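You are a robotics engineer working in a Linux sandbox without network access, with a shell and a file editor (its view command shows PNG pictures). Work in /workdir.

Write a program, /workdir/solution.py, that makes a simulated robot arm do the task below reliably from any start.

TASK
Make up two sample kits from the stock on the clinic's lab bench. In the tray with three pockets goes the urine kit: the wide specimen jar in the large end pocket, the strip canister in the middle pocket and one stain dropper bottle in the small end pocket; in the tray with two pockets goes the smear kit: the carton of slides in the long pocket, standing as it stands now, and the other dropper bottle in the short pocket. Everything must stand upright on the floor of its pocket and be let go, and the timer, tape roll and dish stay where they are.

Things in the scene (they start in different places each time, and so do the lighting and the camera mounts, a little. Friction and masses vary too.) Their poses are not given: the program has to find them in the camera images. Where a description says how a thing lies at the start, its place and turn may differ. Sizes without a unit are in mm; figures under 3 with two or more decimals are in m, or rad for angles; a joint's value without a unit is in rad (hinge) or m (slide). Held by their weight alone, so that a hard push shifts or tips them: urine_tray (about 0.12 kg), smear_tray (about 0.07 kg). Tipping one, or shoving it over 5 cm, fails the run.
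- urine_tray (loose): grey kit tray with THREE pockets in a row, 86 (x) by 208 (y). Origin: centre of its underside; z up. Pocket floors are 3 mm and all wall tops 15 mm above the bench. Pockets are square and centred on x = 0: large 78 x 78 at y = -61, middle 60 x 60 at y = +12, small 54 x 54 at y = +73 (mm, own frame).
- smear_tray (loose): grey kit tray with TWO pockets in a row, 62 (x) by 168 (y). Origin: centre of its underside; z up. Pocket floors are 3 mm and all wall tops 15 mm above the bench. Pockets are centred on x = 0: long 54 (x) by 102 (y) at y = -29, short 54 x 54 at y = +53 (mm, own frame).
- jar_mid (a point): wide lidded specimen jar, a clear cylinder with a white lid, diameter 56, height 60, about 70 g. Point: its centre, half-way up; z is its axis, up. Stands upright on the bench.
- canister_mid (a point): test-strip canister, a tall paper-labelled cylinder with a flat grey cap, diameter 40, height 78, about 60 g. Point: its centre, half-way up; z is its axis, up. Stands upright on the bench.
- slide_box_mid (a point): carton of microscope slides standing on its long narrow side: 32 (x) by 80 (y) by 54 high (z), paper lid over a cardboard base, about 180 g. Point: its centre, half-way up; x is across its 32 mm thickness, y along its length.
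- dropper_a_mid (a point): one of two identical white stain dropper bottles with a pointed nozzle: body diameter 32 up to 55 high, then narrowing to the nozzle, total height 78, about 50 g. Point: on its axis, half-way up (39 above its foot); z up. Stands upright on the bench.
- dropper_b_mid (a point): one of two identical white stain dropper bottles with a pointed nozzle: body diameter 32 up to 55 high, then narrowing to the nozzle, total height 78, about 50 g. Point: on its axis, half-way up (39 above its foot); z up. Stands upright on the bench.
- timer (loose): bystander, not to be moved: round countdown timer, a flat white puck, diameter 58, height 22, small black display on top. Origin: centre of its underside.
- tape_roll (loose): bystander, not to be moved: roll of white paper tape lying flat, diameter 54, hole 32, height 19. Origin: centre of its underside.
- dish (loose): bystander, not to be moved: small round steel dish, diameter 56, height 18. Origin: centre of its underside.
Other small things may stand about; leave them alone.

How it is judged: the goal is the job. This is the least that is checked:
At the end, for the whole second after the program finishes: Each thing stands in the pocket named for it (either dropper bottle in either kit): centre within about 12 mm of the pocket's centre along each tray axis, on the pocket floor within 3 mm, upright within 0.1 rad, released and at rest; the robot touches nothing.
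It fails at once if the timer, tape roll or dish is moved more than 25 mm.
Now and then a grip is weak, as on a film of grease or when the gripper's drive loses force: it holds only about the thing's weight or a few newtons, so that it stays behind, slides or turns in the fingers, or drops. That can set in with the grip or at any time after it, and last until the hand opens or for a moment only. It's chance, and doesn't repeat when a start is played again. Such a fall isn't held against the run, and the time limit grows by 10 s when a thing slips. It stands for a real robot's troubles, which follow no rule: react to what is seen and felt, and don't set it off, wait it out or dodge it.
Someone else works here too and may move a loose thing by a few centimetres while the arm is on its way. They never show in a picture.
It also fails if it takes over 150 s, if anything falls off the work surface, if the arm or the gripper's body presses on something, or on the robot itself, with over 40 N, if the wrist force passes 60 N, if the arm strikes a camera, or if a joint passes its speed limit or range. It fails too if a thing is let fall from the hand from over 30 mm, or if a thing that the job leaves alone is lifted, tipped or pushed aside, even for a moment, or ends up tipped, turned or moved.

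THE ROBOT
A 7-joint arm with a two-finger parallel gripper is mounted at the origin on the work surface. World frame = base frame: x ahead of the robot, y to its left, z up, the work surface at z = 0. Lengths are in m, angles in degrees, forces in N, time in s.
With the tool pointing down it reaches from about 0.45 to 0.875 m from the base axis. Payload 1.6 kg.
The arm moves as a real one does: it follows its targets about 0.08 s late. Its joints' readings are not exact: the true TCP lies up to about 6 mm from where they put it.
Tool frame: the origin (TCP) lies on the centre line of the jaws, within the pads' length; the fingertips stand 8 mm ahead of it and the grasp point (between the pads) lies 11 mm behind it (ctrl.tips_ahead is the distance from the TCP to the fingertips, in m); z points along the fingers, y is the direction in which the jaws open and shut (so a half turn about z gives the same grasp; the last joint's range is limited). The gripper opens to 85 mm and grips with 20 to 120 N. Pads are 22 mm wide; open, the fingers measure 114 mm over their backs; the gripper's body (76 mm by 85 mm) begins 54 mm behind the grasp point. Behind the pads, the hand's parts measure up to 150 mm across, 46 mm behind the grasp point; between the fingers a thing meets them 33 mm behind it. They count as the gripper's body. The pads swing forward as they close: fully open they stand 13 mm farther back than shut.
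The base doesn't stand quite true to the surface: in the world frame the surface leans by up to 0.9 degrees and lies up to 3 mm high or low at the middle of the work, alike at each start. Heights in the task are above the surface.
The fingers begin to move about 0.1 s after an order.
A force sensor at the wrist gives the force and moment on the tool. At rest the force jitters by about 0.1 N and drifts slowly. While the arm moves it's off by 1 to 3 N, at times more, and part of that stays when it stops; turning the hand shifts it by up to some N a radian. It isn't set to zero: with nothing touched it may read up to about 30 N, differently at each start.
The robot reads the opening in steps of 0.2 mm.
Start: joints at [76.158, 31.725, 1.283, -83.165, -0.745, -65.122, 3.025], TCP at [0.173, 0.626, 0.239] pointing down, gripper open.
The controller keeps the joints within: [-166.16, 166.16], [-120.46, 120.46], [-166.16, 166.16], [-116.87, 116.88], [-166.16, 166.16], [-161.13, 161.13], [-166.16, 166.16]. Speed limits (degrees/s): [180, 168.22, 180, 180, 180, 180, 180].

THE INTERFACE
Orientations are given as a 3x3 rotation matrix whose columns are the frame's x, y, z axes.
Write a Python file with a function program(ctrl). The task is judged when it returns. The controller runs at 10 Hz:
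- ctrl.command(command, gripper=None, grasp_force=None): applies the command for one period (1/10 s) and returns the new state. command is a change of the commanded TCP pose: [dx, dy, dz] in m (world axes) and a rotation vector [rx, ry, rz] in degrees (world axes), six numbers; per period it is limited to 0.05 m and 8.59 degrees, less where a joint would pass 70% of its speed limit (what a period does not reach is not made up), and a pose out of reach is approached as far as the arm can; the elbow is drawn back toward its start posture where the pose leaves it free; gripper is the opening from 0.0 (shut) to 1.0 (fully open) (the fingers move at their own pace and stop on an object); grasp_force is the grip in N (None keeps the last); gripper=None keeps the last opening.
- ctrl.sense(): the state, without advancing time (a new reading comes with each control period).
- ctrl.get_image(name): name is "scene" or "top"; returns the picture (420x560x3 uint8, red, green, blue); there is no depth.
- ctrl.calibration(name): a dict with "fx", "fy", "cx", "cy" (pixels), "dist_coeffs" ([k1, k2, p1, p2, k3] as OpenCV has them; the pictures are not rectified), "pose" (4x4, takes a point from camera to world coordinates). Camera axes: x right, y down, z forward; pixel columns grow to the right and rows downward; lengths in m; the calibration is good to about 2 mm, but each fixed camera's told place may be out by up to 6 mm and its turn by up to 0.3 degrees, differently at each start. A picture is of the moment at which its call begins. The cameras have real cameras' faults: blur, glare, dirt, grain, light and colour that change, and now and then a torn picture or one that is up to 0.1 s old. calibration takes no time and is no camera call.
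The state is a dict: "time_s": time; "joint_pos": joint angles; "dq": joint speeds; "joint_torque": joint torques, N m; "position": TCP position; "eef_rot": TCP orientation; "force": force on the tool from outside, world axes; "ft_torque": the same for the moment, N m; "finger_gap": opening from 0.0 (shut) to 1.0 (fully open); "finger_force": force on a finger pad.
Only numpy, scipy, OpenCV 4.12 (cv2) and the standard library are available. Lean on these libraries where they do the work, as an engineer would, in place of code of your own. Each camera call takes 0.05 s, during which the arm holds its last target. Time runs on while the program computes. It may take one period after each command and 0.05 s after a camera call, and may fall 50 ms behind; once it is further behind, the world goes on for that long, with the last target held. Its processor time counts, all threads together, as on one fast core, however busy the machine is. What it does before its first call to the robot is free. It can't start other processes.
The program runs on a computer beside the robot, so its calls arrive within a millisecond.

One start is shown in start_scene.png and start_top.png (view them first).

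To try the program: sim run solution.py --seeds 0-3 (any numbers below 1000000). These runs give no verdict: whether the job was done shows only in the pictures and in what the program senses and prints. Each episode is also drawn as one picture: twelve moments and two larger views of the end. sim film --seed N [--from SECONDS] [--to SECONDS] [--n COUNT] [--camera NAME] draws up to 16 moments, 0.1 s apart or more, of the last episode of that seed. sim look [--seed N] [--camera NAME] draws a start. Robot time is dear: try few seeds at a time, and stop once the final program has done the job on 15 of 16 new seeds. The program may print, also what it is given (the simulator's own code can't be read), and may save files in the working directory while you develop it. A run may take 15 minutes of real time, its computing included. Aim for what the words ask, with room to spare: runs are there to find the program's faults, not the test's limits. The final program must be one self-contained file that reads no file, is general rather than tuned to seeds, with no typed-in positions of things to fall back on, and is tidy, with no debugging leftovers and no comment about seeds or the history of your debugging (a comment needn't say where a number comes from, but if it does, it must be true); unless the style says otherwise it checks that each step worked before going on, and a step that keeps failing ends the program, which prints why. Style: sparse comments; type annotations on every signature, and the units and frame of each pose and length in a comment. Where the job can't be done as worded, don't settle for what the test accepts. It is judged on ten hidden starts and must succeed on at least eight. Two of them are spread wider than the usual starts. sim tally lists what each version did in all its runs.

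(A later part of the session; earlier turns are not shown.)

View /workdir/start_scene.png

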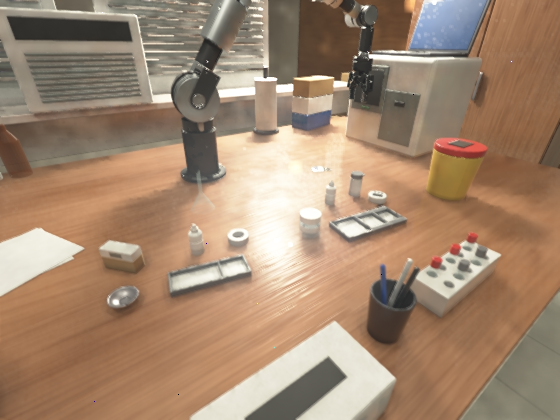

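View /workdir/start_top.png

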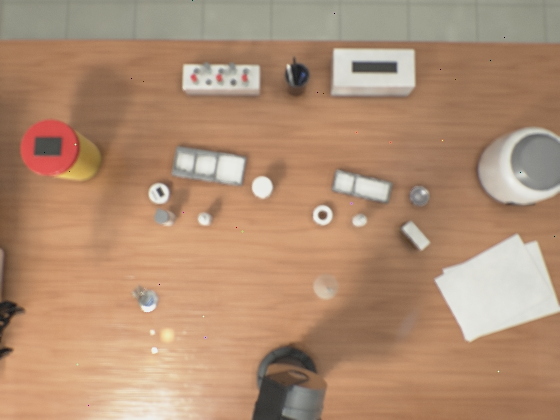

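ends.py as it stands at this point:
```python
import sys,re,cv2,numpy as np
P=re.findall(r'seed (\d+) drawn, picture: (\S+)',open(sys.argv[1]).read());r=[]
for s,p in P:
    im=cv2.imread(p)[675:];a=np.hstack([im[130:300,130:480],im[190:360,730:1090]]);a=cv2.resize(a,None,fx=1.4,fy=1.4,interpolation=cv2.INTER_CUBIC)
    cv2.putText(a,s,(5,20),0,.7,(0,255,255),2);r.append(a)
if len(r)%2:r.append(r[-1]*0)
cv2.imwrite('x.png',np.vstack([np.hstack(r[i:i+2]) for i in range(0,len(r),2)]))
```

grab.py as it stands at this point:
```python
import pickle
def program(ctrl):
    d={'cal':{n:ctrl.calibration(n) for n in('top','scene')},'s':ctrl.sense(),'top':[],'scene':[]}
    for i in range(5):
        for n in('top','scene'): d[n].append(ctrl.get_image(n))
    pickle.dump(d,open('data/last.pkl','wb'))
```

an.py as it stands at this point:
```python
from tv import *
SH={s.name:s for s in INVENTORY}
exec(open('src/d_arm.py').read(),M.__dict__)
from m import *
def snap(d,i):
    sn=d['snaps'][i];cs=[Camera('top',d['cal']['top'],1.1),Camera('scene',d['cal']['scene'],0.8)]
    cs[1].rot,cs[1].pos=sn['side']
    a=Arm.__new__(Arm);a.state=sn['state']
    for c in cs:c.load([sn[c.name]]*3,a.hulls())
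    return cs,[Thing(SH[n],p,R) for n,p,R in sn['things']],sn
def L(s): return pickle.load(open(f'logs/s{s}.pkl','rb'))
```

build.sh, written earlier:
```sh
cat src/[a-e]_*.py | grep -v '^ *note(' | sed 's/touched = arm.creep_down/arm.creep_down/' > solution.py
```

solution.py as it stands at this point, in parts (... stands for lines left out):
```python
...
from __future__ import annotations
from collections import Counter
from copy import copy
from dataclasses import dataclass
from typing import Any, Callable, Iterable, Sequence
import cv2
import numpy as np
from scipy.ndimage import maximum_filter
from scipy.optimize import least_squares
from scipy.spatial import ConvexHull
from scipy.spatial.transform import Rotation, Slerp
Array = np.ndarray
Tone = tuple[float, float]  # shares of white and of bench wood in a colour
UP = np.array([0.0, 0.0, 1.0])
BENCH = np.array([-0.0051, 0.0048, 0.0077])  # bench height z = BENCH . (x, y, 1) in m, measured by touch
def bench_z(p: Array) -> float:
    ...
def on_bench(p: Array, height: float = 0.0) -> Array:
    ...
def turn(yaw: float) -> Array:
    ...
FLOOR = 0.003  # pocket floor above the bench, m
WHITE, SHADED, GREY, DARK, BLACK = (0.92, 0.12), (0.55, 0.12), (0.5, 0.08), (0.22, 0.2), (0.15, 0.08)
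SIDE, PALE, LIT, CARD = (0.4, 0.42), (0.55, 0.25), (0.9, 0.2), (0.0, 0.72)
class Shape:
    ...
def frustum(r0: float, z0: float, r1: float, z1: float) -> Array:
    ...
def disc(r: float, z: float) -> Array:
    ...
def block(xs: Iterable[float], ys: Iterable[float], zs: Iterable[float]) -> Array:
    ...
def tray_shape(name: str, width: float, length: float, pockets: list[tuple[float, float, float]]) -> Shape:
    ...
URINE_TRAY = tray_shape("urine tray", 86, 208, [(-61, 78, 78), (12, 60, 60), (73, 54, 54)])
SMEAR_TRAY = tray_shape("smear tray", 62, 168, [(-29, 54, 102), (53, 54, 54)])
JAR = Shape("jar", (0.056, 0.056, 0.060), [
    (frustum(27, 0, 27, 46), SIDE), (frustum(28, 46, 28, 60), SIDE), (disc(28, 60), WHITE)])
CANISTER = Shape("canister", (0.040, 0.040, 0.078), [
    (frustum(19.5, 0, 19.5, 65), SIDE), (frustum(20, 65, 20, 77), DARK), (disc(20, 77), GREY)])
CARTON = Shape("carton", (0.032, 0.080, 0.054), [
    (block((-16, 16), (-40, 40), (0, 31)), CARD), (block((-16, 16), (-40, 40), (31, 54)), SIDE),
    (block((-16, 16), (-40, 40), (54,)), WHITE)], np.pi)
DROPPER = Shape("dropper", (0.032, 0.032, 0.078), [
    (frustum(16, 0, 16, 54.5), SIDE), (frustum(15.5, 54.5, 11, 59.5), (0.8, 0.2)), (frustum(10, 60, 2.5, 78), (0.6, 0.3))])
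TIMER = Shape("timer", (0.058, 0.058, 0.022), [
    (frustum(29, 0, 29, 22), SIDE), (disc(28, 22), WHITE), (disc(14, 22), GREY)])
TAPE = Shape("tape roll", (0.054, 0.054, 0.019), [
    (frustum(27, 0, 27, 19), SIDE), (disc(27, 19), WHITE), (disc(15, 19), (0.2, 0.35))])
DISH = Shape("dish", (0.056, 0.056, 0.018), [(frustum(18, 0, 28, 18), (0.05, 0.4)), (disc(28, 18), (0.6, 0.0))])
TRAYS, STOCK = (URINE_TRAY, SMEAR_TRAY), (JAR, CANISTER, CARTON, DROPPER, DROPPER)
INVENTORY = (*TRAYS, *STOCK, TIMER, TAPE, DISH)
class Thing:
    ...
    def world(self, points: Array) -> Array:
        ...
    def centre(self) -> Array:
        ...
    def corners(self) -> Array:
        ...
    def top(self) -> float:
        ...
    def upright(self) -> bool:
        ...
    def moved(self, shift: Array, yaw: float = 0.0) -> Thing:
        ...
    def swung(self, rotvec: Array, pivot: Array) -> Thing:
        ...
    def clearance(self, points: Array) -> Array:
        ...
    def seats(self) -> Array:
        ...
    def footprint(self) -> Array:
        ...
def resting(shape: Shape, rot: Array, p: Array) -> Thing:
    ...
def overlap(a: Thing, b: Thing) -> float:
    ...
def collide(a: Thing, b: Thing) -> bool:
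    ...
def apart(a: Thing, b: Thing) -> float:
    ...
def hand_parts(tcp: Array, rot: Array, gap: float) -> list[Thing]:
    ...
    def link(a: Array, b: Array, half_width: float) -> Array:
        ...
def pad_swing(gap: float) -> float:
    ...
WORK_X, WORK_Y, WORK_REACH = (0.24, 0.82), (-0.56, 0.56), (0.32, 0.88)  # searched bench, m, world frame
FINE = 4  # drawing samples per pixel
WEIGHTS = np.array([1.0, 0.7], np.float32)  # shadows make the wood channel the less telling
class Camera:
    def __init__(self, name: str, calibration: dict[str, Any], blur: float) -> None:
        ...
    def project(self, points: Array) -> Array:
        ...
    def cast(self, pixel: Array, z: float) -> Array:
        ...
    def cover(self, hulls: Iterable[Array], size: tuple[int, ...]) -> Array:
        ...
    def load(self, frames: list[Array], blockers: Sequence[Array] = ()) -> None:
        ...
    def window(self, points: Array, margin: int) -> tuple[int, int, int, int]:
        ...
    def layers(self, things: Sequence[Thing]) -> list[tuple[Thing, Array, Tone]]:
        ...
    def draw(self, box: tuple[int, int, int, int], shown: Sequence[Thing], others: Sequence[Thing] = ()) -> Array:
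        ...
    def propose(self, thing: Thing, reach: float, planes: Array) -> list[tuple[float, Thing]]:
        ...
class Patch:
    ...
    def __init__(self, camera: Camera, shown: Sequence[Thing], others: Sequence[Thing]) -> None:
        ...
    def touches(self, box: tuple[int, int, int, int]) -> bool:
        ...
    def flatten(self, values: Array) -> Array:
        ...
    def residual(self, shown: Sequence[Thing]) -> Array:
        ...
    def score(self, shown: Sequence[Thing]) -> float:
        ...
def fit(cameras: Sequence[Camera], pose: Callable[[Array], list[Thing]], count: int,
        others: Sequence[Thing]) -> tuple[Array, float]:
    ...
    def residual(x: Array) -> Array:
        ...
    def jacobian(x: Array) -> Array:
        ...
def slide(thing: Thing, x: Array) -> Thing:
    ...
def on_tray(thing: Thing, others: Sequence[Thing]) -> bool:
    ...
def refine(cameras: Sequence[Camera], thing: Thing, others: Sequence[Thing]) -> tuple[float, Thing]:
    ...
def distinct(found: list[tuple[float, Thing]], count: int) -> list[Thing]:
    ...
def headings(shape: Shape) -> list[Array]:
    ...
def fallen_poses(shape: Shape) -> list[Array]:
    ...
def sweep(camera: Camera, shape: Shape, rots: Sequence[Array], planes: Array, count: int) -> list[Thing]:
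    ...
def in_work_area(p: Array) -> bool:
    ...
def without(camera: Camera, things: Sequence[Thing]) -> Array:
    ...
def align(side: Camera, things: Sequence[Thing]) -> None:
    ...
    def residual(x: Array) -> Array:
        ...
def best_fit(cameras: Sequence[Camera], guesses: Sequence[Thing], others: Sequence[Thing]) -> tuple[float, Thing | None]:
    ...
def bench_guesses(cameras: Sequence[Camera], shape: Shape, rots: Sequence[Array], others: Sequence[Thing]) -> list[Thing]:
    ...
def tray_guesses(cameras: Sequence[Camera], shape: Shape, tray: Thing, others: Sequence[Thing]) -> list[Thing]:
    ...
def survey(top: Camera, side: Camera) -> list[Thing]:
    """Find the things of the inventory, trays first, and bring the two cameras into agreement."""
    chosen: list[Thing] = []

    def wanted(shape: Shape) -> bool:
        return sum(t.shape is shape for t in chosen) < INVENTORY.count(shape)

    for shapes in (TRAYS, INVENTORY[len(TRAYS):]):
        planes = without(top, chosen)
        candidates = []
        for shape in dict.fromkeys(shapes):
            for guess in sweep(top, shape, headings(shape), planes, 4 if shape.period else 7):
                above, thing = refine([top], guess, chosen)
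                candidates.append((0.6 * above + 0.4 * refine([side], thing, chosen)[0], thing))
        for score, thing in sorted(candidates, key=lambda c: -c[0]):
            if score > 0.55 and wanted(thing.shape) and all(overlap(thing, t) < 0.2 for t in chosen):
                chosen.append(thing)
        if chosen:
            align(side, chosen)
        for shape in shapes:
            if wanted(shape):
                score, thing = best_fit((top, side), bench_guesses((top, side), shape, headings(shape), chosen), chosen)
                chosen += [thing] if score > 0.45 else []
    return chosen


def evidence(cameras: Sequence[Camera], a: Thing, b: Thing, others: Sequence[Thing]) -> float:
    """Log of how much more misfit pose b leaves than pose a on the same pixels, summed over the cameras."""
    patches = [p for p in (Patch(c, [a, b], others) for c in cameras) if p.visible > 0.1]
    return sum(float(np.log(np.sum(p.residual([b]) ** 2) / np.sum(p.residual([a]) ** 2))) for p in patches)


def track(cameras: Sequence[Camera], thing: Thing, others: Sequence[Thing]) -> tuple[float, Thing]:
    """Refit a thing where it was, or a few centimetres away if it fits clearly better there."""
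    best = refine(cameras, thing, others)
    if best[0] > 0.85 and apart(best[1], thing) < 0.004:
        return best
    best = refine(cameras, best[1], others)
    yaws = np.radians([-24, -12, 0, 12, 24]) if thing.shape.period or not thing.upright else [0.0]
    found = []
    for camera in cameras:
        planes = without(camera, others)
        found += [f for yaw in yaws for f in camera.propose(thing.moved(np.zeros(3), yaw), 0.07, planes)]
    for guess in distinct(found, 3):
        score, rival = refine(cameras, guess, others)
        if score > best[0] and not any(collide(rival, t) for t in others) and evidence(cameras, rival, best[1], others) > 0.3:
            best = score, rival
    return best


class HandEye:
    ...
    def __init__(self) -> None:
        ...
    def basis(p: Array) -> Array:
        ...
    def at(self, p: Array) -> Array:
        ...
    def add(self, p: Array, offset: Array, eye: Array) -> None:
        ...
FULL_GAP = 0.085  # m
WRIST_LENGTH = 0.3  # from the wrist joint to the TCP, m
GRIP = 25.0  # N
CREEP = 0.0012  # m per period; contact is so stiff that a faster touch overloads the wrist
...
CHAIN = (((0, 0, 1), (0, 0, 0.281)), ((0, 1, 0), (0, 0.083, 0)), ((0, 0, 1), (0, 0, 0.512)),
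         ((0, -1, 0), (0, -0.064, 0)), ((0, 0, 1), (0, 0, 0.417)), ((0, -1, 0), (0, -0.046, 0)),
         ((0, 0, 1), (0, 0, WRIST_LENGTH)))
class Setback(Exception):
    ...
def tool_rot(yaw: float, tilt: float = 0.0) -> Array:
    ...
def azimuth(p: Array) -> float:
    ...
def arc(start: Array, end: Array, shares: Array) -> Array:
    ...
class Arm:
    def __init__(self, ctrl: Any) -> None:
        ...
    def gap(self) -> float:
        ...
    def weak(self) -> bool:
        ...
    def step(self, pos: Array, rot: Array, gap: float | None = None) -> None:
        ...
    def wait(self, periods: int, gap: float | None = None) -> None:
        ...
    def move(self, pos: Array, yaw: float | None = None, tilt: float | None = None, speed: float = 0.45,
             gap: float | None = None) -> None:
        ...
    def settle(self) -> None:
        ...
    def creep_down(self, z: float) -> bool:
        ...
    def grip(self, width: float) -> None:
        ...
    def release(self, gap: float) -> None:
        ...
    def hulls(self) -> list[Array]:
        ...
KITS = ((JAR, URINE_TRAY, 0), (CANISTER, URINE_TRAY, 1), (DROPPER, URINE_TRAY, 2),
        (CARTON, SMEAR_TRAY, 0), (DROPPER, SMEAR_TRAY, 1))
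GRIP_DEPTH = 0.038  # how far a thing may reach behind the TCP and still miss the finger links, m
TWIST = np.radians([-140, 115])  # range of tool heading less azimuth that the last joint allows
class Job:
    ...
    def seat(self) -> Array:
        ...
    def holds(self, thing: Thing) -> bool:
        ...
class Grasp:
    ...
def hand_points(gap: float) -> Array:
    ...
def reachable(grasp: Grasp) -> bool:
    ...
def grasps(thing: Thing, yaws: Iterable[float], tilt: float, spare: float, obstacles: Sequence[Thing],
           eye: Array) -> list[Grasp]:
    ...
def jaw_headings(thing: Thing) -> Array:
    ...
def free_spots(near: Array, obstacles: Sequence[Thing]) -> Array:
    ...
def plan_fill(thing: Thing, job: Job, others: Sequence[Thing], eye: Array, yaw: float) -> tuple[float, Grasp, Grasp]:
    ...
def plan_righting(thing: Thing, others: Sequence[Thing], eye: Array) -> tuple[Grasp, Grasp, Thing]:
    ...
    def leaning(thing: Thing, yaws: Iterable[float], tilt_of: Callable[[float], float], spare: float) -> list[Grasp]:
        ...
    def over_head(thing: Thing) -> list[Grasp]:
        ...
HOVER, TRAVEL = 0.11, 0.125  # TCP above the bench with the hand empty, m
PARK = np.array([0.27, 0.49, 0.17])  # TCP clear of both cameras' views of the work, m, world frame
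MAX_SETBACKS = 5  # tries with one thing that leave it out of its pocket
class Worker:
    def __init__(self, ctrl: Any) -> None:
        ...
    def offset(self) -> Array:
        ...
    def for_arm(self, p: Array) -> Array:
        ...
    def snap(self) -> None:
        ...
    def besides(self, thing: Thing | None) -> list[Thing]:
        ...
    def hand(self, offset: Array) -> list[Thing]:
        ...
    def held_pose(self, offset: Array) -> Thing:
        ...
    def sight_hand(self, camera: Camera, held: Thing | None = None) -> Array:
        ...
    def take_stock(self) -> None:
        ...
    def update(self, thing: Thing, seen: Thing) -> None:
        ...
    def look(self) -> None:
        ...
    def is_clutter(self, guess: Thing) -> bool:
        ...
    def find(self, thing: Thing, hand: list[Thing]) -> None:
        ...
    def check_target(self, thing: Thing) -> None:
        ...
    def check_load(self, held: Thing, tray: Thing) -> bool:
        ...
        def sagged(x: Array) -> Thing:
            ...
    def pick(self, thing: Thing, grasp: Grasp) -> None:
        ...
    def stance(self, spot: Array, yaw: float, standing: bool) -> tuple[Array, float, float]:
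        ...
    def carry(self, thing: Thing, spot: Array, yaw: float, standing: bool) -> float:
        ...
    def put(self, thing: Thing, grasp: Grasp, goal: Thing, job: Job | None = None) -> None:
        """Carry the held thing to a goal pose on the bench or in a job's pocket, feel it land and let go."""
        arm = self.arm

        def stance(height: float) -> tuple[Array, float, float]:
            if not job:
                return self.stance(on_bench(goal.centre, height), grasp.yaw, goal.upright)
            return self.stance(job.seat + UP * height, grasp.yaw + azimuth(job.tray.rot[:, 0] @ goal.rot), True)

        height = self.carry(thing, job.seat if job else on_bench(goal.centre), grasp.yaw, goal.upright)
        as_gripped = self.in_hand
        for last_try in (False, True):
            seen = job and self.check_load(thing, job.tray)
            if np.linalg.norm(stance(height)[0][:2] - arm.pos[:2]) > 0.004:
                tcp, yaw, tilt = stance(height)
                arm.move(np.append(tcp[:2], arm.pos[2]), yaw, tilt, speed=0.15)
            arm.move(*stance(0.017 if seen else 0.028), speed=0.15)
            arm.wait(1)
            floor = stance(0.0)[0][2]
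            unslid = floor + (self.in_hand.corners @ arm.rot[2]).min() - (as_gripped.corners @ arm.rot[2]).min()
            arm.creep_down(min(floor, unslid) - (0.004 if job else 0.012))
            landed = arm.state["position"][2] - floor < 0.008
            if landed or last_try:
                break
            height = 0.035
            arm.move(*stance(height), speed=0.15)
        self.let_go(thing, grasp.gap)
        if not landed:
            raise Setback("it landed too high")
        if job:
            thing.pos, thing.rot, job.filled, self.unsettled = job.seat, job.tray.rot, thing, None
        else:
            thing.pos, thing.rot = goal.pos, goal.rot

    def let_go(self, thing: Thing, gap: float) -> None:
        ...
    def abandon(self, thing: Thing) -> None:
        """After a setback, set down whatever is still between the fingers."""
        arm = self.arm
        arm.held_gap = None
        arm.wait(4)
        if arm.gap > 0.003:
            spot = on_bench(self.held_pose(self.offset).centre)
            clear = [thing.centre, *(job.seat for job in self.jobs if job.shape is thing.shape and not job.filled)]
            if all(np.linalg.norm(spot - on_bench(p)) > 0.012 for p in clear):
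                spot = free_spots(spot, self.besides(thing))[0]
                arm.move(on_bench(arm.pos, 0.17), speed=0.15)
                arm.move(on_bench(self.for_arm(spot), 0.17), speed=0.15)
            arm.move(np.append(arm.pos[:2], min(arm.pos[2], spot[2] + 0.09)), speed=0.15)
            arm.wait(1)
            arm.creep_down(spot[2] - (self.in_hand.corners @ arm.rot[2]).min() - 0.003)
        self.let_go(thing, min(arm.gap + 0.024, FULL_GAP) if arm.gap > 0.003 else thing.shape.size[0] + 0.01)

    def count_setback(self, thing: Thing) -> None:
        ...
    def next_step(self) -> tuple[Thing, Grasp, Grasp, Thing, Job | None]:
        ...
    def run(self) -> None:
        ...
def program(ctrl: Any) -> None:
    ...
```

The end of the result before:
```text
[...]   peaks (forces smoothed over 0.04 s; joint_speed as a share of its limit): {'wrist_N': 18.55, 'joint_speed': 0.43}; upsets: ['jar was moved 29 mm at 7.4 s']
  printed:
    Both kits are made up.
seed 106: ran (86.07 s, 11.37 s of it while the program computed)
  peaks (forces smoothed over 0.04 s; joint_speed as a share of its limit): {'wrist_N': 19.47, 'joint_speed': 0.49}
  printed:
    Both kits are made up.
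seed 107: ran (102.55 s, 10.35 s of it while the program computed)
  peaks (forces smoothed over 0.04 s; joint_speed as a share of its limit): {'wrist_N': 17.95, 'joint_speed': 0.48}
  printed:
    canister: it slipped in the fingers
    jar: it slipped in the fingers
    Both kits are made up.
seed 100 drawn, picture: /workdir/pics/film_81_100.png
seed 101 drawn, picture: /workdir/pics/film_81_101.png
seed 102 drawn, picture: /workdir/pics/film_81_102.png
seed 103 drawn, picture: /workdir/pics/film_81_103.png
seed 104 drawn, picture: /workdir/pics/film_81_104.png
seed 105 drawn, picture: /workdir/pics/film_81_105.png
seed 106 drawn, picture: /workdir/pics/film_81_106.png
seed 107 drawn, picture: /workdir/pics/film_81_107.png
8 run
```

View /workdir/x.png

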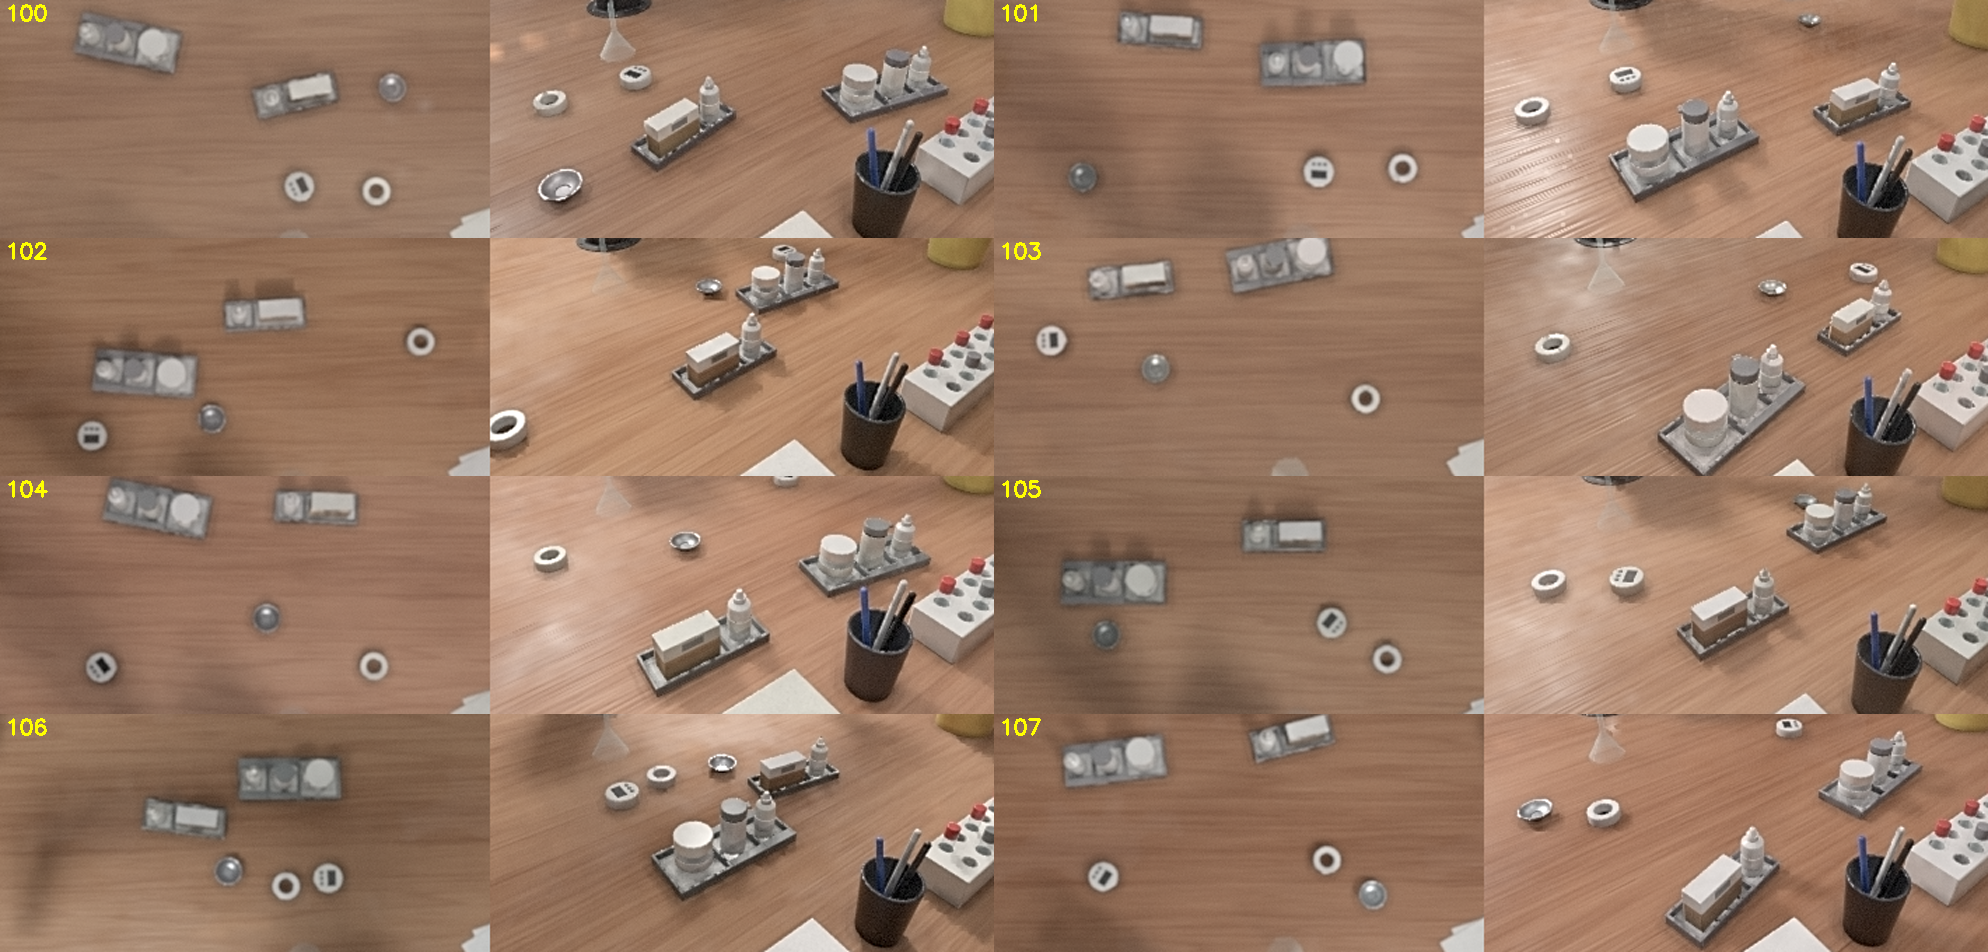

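```bash
cd /workdir; sim run solution.py --seeds 108-115 | tee f2.txt | grep -v -e drawn -e printed:; python3 ends.py f2.txt
```

View /workdir/x.png

```text
seed 108: ran (91.03 s, 11.13 s of it while the program computed)
  peaks (forces smoothed over 0.04 s; joint_speed as a share of its limit): {'wrist_N': 16.77, 'joint_speed': 0.56}; upsets: ['jar was moved 27 mm at 34.2 s']
    jar: the jar seems to have been moved
    Both kits are made up.
seed 109: ran (83.05 s, 9.85 s of it while the program computed)
  peaks (forces smoothed over 0.04 s; joint_speed as a share of its limit): {'wrist_N': 19.25, 'joint_speed': 0.49}
    Both kits are made up.
seed 110: ran (139.83 s, 26.03 s of it while the program computed)
  peaks (forces smoothed over 0.04 s; joint_speed as a share of its limit): {'wrist_N': 17.72, 'joint_speed': 0.38}
    canister: it landed too high
    canister: it landed too high
    Stopped: the canister keeps going wrong
seed 111: ran (94.37 s, 13.87 s of it while the program computed)
  peaks (forces smoothed over 0.04 s; joint_speed as a share of its limit): {'wrist_N': 21.2, 'joint_speed': 0.54}
    carton: it slipped in the fingers
    Both kits are made up.
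seed 112: ran (83.79 s, 9.59 s of it while the program computed)
  peaks (forces smoothed over 0.04 s; joint_speed as a share of its limit): {'wrist_N': 27.52, 'joint_speed': 0.25}
    Both kits are made up.
seed 113: ran (117.57 s, 12.77 s of it while the program computed)
  peaks (forces smoothed over 0.04 s; joint_speed as a share of its limit): {'wrist_N': 16.42, 'joint_speed': 0.49}
    dropper: it is hidden from here, so it needs a second look
    dropper: it is hidden from here, so it needs a second look
    dropper: the grip is weak
    Both kits are made up.
seed 114: ran (83.73 s, 10.63 s of it while the program computed)
  peaks (forces smoothed over 0.04 s; joint_speed as a share of its limit): {'wrist_N': 16.28, 'joint_speed': 0.61}
    Both kits are made up.
seed 115: ran (92.22 s, 11.52 s of it while the program computed)
  peaks (forces smoothed over 0.04 s; joint_speed as a share of its limit): {'wrist_N': 24.69, 'joint_speed': 0.48}
    dropper: it is hidden from here, so it needs a second look
    Both kits are made up.
8 run
```

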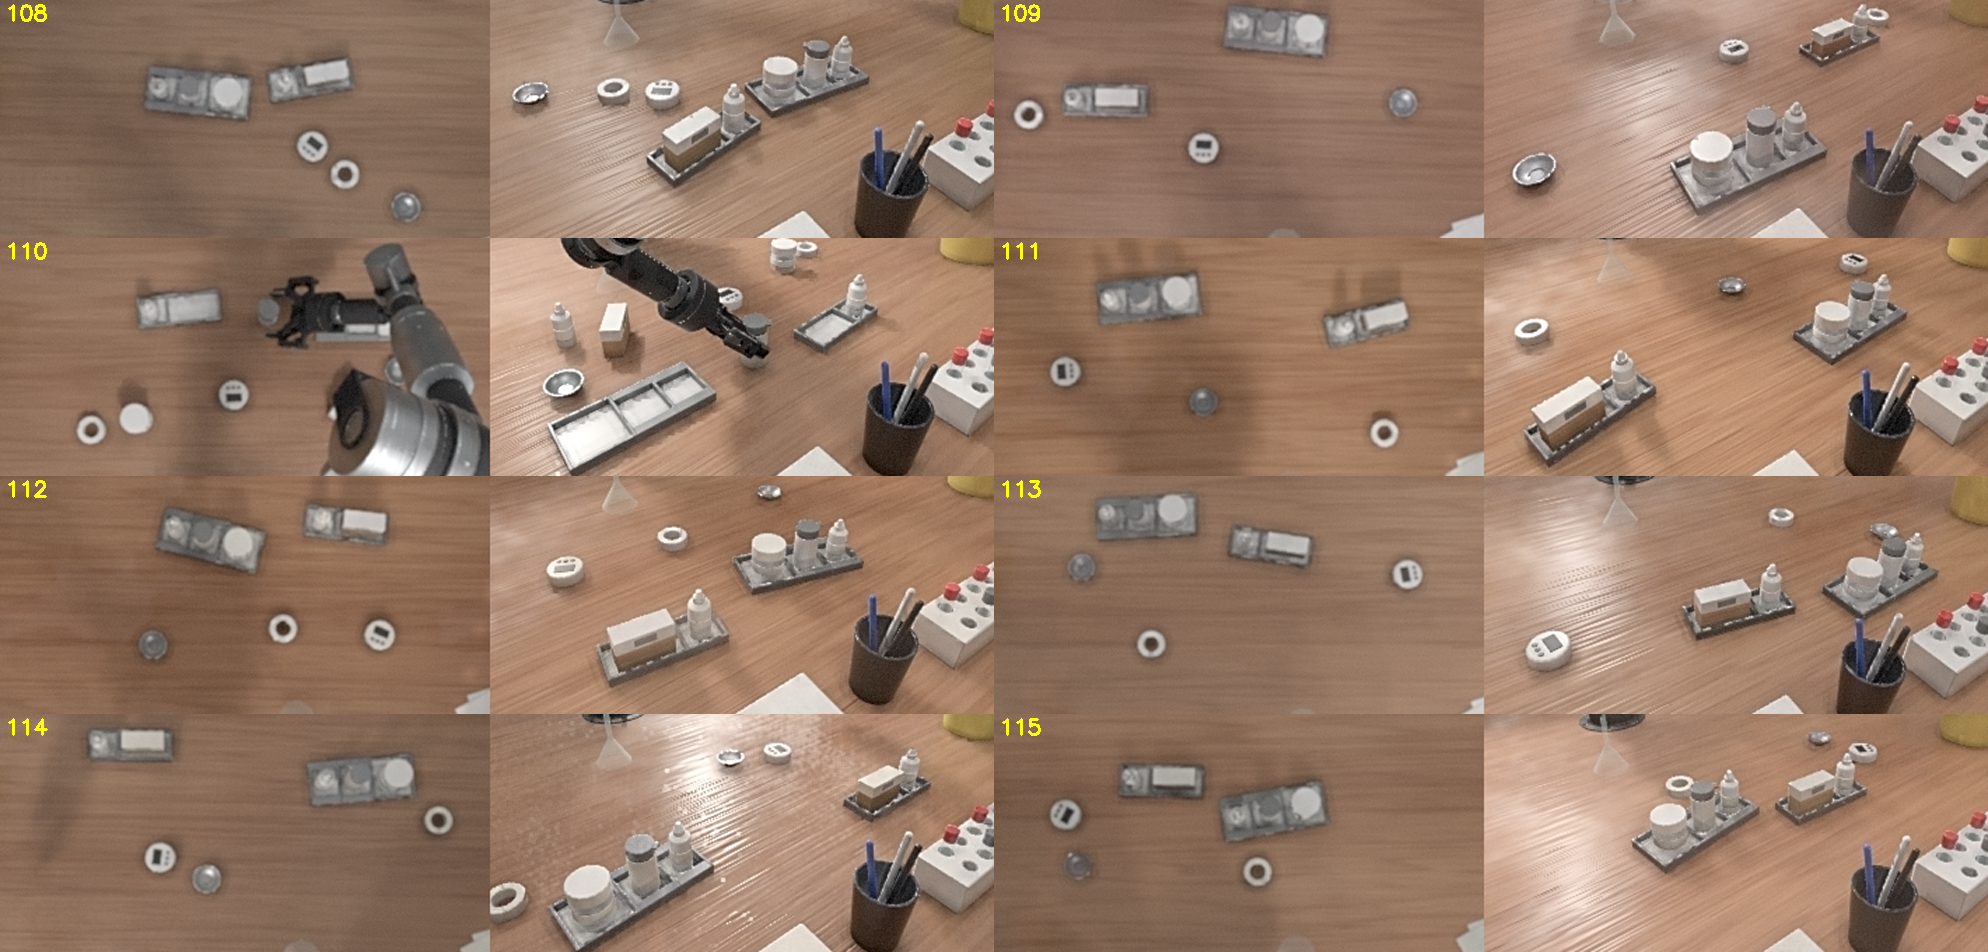

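```bash
cd /workdir; sim film --seed 110 --from 22 --to 52 --n 16; sim film --seed 110 --from 52 --to 139 --n 16; ls -t pics | head -2
```

```text
picture: /workdir/pics/part_3_110.png
picture: /workdir/pics/part_4_110.png
part_4_110.png
part_3_110.png
```

View /workdir/pics/part_3_110.png

View /workdir/pics/part_4_110.png

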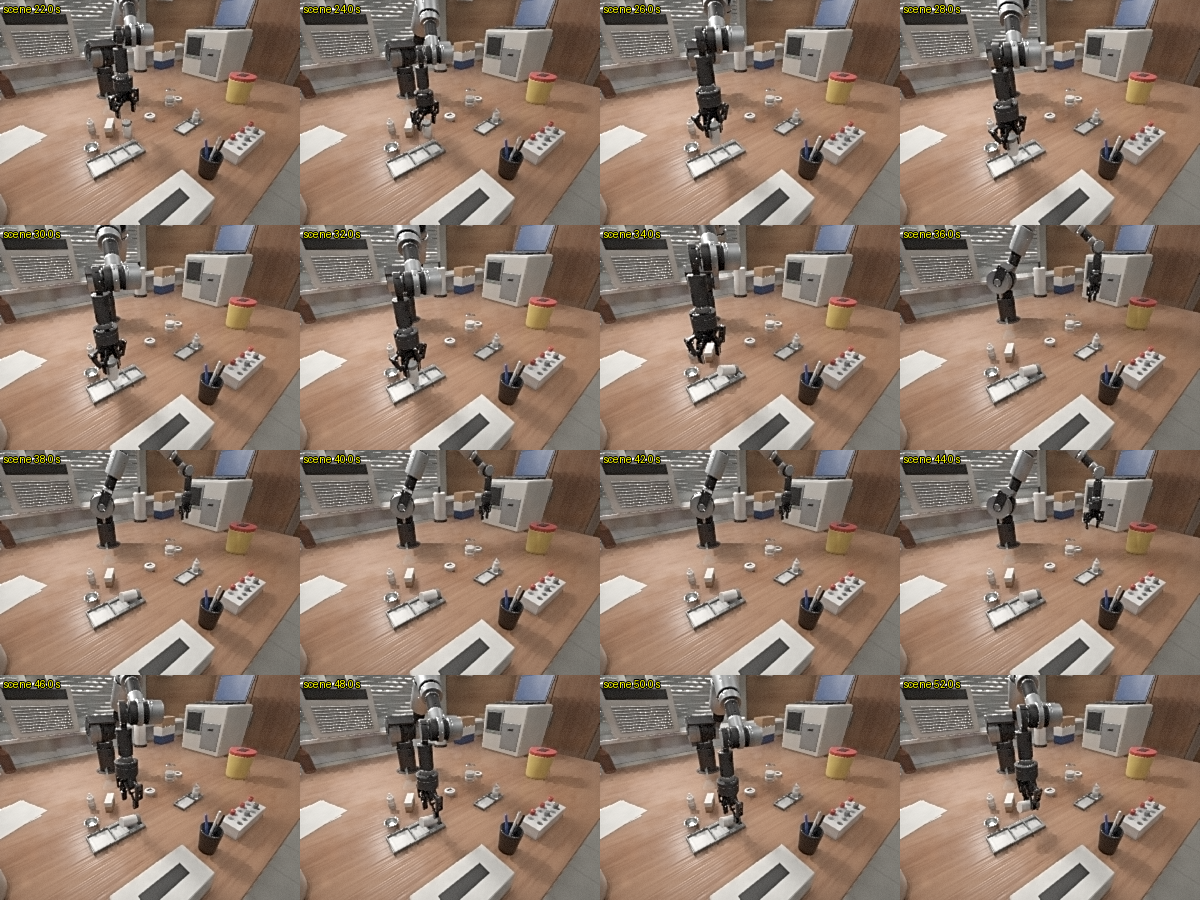

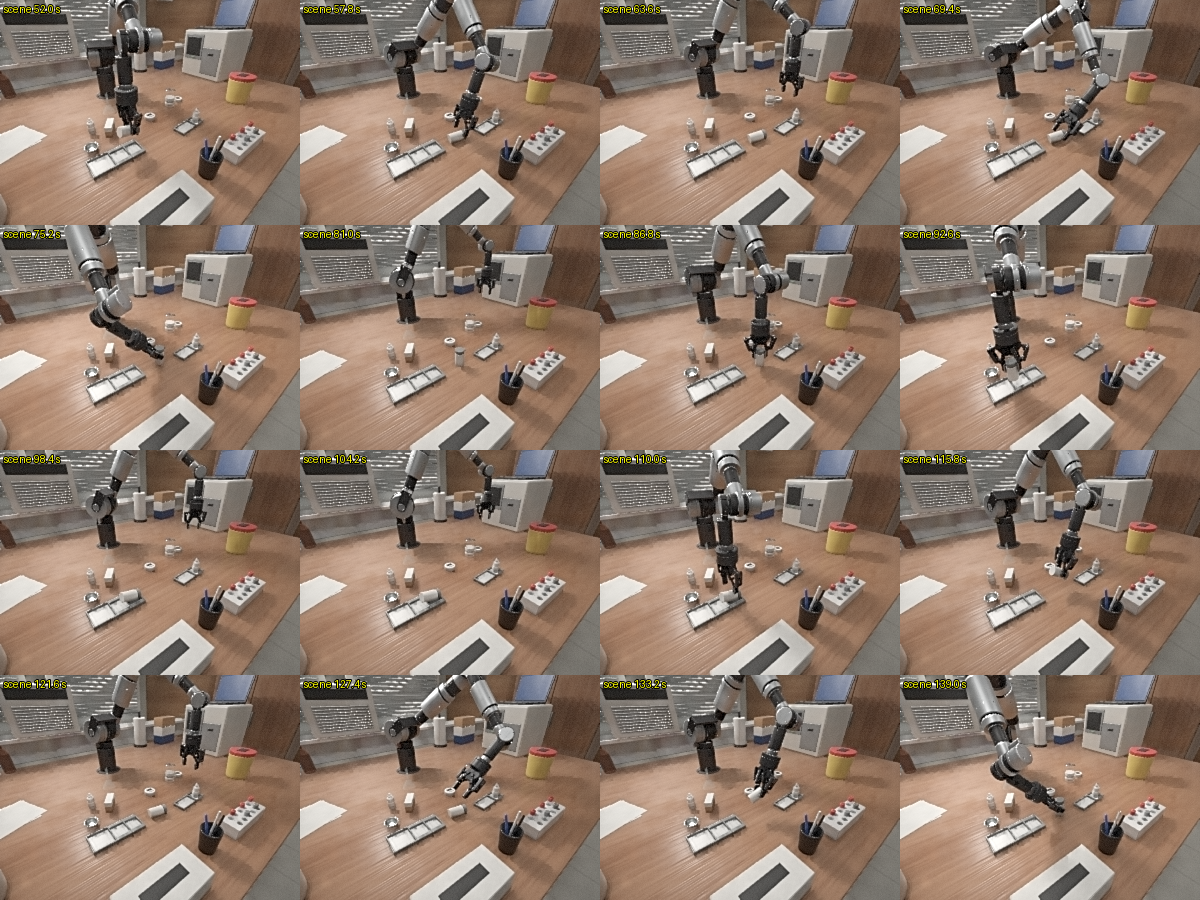

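```bash
cd /workdir; export OMP_NUM_THREADS=1 OPENBLAS_NUM_THREADS=1; sim run grab.py --seeds 110 >/dev/null; mv data/last.pkl data/s110.pkl
cat > t12.py <<'E'
from an import *
d,cs=load(110);top,side=cs
for sh in TRAYS:
    for g in sweep(top,sh,headings(sh),without(top,[]),4):
        a,t=refine([top],g,[]);print(sh.name,t.pos.round(3),round(np.degrees(azimuth(t.rot[:,0]))),round(a,2),round(refine([side],t,[])[0],2))
th=survey(*cs)
cv2.imwrite('x.png',np.hstack([overlay(d['top'][0],top,th)[360:840,390:1380],overlay(d['scene'][0],side,th)[500:980,270:1260]])[...,::-1])
print([(t.shape.name,round(np.degrees(azimuth(t.rot[:,0])))) for t in th[:2]])
def one(s):
    d,cs=load(s);th=survey(*cs);o=[]
    for t in th[:2]:
        ot=[u for u in th if u is not t];f=refine(cs,refine(cs,t.moved(np.zeros(3),np.pi),ot)[1],ot)[1];t=refine(cs,t,ot)[1]
        o.append((round(np.degrees(azimuth(t.rot[:,0]))),round(evidence(cs[:1],t,f,ot),2),round(evidence(cs[1:],t,f,ot),2)))
    return s,o
from multiprocessing import Pool
for r in Pool(4).map(one,[110,*range(24)]):print(r)
E
python3 t12.py
```

View /workdir/x.png

```text
urine tray [ 0.591 -0.232  0.003] 0 0.97 0.34
urine tray [ 0.591 -0.231  0.003] 180 0.91 0.43
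urine tray [0.618 0.155 0.004] -172 0.61 0.43
urine tray [0.617 0.166 0.004] 8 0.62 0.42
smear tray [0.615 0.148 0.004] 6 0.99 0.91
smear tray [0.615 0.148 0.004] -174 0.97 0.71
smear tray [ 0.595 -0.252  0.002] -4 0.45 0.31
smear tray [ 0.595 -0.249  0.002] 176 0.42 0.29
[('smear tray', 6), ('urine tray', 0)]
(110, [(6, 0.61, 1.09), (0, 1.1, 0.82)])
(0, [(6, 0.41, 0.58), (-14, 1.06, 0.94)])
(1, [(-3, 0.45, 0.93), (13, 0.78, 0.91)])
(2, [(-12, 0.98, 1.38), (-13, 0.35, 0.17)])
(3, [(-10, 0.58, 0.56), (2, 0.92, 1.08)])
(4, [(-10, 0.98, 0.17), (-12, 1.55, 0.58)])
(5, [(-13, 0.47, 0.34), (-7, 1.35, 0.61)])
(6, [(-5, 0.36, 0.43), (-3, 0.84, 1.17)])
(7, [(9, 0.58, 0.97), (-8, 1.16, 0.79)])
(8, [(8, 0.51, 1.17), (-4, 0.37, 0.11)])
(9, [(12, 0.22, 0.92), (8, 0.61, 1.3)])
(10, [(10, 0.67, 0.81), (-10, 1.44, 1.29)])
(11, [(-11, 0.25, 0.39), (-13, 0.44, 1.25)])
(12, [(-11, 0.55, 0.75), (-9, 1.23, 0.73)])
(13, [(-14, 0.33, 0.63), (-7, 0.48, 0.88)])
(14, [(6, 0.49, 0.54), (10, 0.94, 0.8)])
(15, [(-4, 0.64, 0.74), (-13, 1.1, 1.18)])
(16, [(-4, 1.02, 0.66), (10, 0.37, 0.96)])
(17, [(-4, 1.09, 1.36), (3, 0.93, 0.38)])
(18, [(2, 0.57, 0.51), (-12, 0.85, 0.46)])
(19, [(1, 1.09, 0.99), (-12, 1.67, 1.16)])
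(20, [(14, 0.46, 1.0), (1, 0.91, 1.25)])
(21, [(-11, 0.81, 0.07), (-12, 1.62, 0.51)])
(22, [(9, 0.5, 1.0), (4, 0.97, 1.35)])
(23, [(-9, 0.58, 0.13), (-11, 1.11, 0.55)])
```

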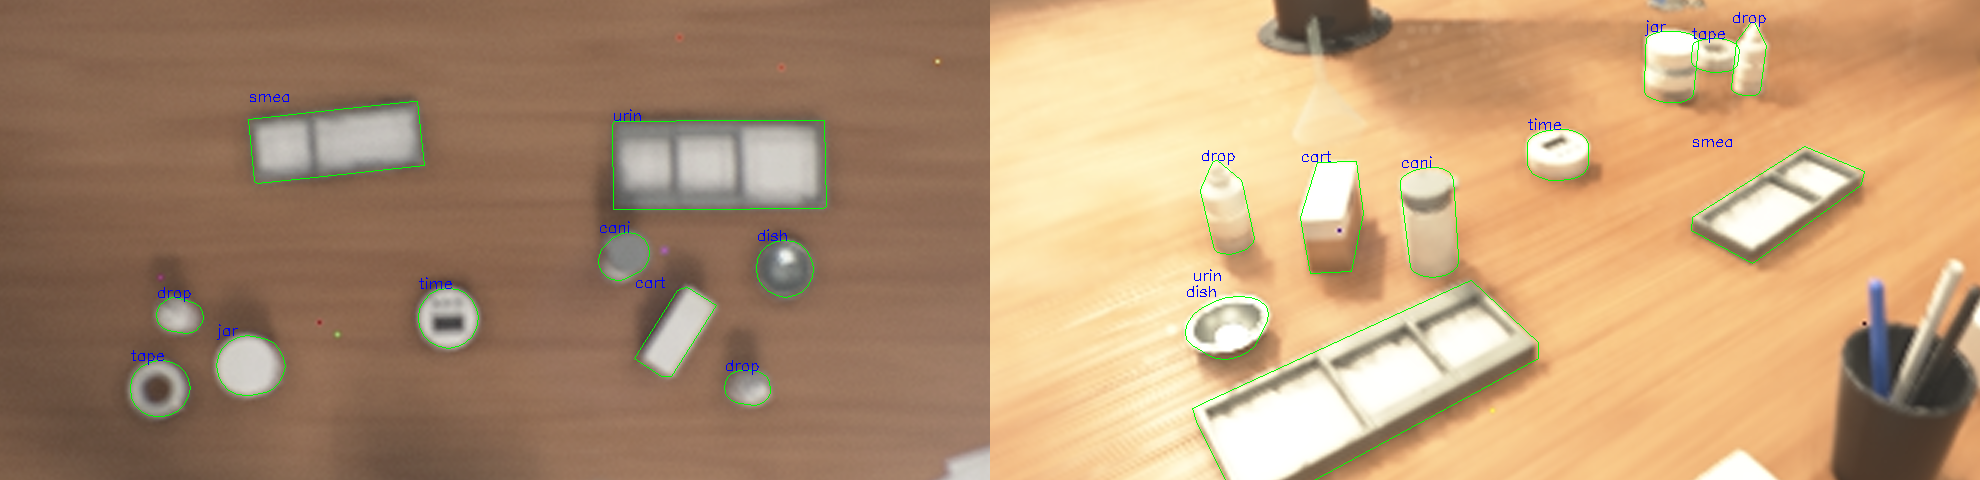

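```bash
cd /workdir; export OMP_NUM_THREADS=1 OPENBLAS_NUM_THREADS=1; python3 - <<'E'
def sub(p,pairs):
    s=open(p).read()
    for a,b in pairs:
        assert a in s,a
        s=s.replace(a,b)
    open(p,'w').write(s)
sub('src/c_vision.py',[
("    for shapes in (TRAYS, INVENTORY[len(TRAYS):]):\n","    # The side camera has no say until the trays have aligned it.\n    for shapes, say in ((TRAYS, 0.0), (INVENTORY[len(TRAYS):], 0.4)):\n"),
("                candidates.append((0.6 * above + 0.4 * refine([side], thing, chosen)[0], thing))\n","                aside = refine([side], thing, chosen)[0] if say else 0.0\n                candidates.append(((1 - say) * above + say * aside, thing))\n"),
("        if chosen:\n            align(side, chosen)\n","        for _ in range(2 if chosen else 0):\n            align(side, chosen)\n"),
("    return chosen\n","    return [right_way_round((top, side), t, [o for o in chosen if o is not t]) if t.shape.pockets else t for t in chosen]\n"),
("def track(",'''def right_way_round(cameras: Sequence[Camera], tray: Thing, others: Sequence[Thing]) -> Thing:
    """A tray's outline is the same end for end, so let its dividing walls decide."""
    kept, flipped = (refine(cameras, tray.moved(np.zeros(3), yaw), others)[1] for yaw in (0.0, np.pi))
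    return kept if evidence(cameras, kept, flipped, others) >= 0 else flipped


def track('''),
])
sub('src/e_task.py',[
('''        self.let_go(thing, grasp.gap)
        if not landed:
            raise Setback("it landed too high")
''','''        if job and not landed:
            raise Setback("it does not go down to the pocket's floor")
        self.let_go(thing, grasp.gap)
'''),
('''            clear = [thing.centre, *(job.seat for job in self.jobs if job.shape is thing.shape and not job.filled)]
''','''            clear = [thing.centre]
            if arm.gap < thing.shape.size[0] - 0.004:  # it barely hangs on, so an empty pocket below will do too
                clear += [job.seat for job in self.jobs if job.shape is thing.shape and not job.filled]
'''),
])
E
python3 t12.py | tail -25 | paste - - ; python3 tv.py 0 24 | awk '{print $2,$3}' | sort | uniq -c | paste -s; bash build.sh; sim run solution.py --seeds 110 | grep -v -e drawn -e printed:
```

```bash
cd /workdir; (cat src/[a-e]_*.py; cat <<'E'
_put=Worker.put; _n=[0]
def _p(self,thing,grasp,goal,job=None):
    _n[0]+=1
    if _n[0]==2: raise SystemExit
    self.in_hand=self.in_hand.moved((job.tray.rot[:,1]*.02)@tool_rot(grasp.yaw)); self.check_load=lambda *a: True
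    _put(self,thing,grasp,goal,job)
Worker.put=_p
_ns=Worker.next_step
def _x(self):
    if _n[0]: raise Setback('dev end '+str([(t.shape.name,t.upright,round(t.score,2)) for t in self.things]))
    return _ns(self)
Worker.next_step=_x
E
cat src/z_dev.py) > inj.py; sim run inj.py --seeds 39 > last.txt; cat last.txt; t=$(awk '/TAG/{print $2}' last.txt); grep -v -e ' look ' -e ' hand ' logs/$t.txt | cut -c1-200
```

```text
(110, [(6, 0.62, 1.09), (0, 1.1, 0.83)])	(0, [(6, 0.4, 0.6), (-14, 1.06, 0.95)])
(1, [(-3, 0.44, 0.93), (13, 0.77, 0.9)])	(2, [(-12, 0.98, 1.39), (-13, 0.35, 0.18)])
(3, [(-10, 0.57, 0.56), (2, 0.92, 1.08)])	(4, [(-10, 0.98, 0.17), (-12, 1.55, 0.58)])
(5, [(-6, 1.35, 0.61), (-13, 0.46, 0.34)])	(6, [(-5, 0.37, 0.43), (-3, 0.84, 1.18)])
(7, [(9, 0.58, 0.97), (-8, 1.16, 0.79)])	(8, [(-4, 0.37, 0.11), (8, 0.52, 1.16)])
(9, [(12, 0.23, 0.93), (8, 0.61, 1.3)])	(10, [(10, 0.68, 0.75), (-10, 1.44, 1.27)])
(11, [(-11, 0.25, 0.39), (-13, 0.45, 1.23)])	(12, [(-11, 0.55, 0.73), (-9, 1.24, 0.72)])
(13, [(-14, 0.34, 0.63), (-7, 0.48, 0.88)])	(14, [(6, 0.49, 0.55), (10, 0.94, 0.8)])
(15, [(-4, 0.64, 0.75), (-13, 1.1, 1.18)])	(16, [(10, 0.38, 0.96), (-4, 1.02, 0.66)])
(17, [(3, 0.93, 0.38), (-4, 1.09, 1.36)])	(18, [(2, 0.55, 0.51), (-12, 0.85, 0.46)])
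(19, [(1, 1.08, 0.99), (-12, 1.67, 1.15)])	(20, [(14, 0.46, 1.0), (1, 0.91, 1.24)])
(21, [(-11, 0.81, 0.07), (-12, 1.62, 0.52)])	(22, [(9, 0.5, 1.03), (4, 0.97, 1.34)])
(23, [(-9, 0.56, 0.13), (-11, 1.11, 0.55)])	
      1 2.6s n=10	      1 2.7s n=10	      3 2.8s n=10	      1 2.9s n=10	      5 3.0s n=10	      5 3.1s n=10	      4 3.2s n=10	      2 3.3s n=10	      1 3.4s n=10	      1 3.6s n=10
seed 110: ran (93.79 s, 13.19 s of it while the program computed)
  peaks (forces smoothed over 0.04 s; joint_speed as a share of its limit): {'wrist_N': 23.98, 'joint_speed': 0.4}
    dropper: it is hidden from here, so it needs a second look
    Both kits are made up.
1 run
```

```text
seed 39: ran (30.03 s, 5.03 s of it while the program computed)
  peaks (forces smoothed over 0.04 s; joint_speed as a share of its limit): {'wrist_N': 29.14, 'joint_speed': 0.24}
  printed:
    TAG 17486af9
    dropper: it does not go down to the pocket's floor
    Stopped: dev end [('smear tray', np.True_, 0.96), ('urine tray', np.True_, 0.94), ('dropper', np.True_, 0.96), ('tape roll', np.True_, 0.93), ('carton', np.True_, 0.93), ('dropper', np.True_, 0.82), ('jar', np.True_, 0.95), ('dish', np.True_, 0.86), ('canister', np.True_, 0.79), ('timer', np.True_, 0.9)]
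seed 39 drawn, picture: /workdir/pics/film_92_39.png
1 run
   6.3 plan dropper [ 0.471 -0.035  0.005] [(-30, 0, 64, 29), (-30, 0, 48, 21)] [ 0.606 -0.025  0.006]
   8.9 glance tape roll 0.9 0.8
   8.9 glance dropper 0.89 1.3
   9.0 glance dish 0.9 0.7
  13.6 touch True 16.3
  14.6 touch True 16.3
  14.6 SETBACK it does not go down to the pocket's floor
  23.7 release 29.8 30.6
  28.7 placed []
```

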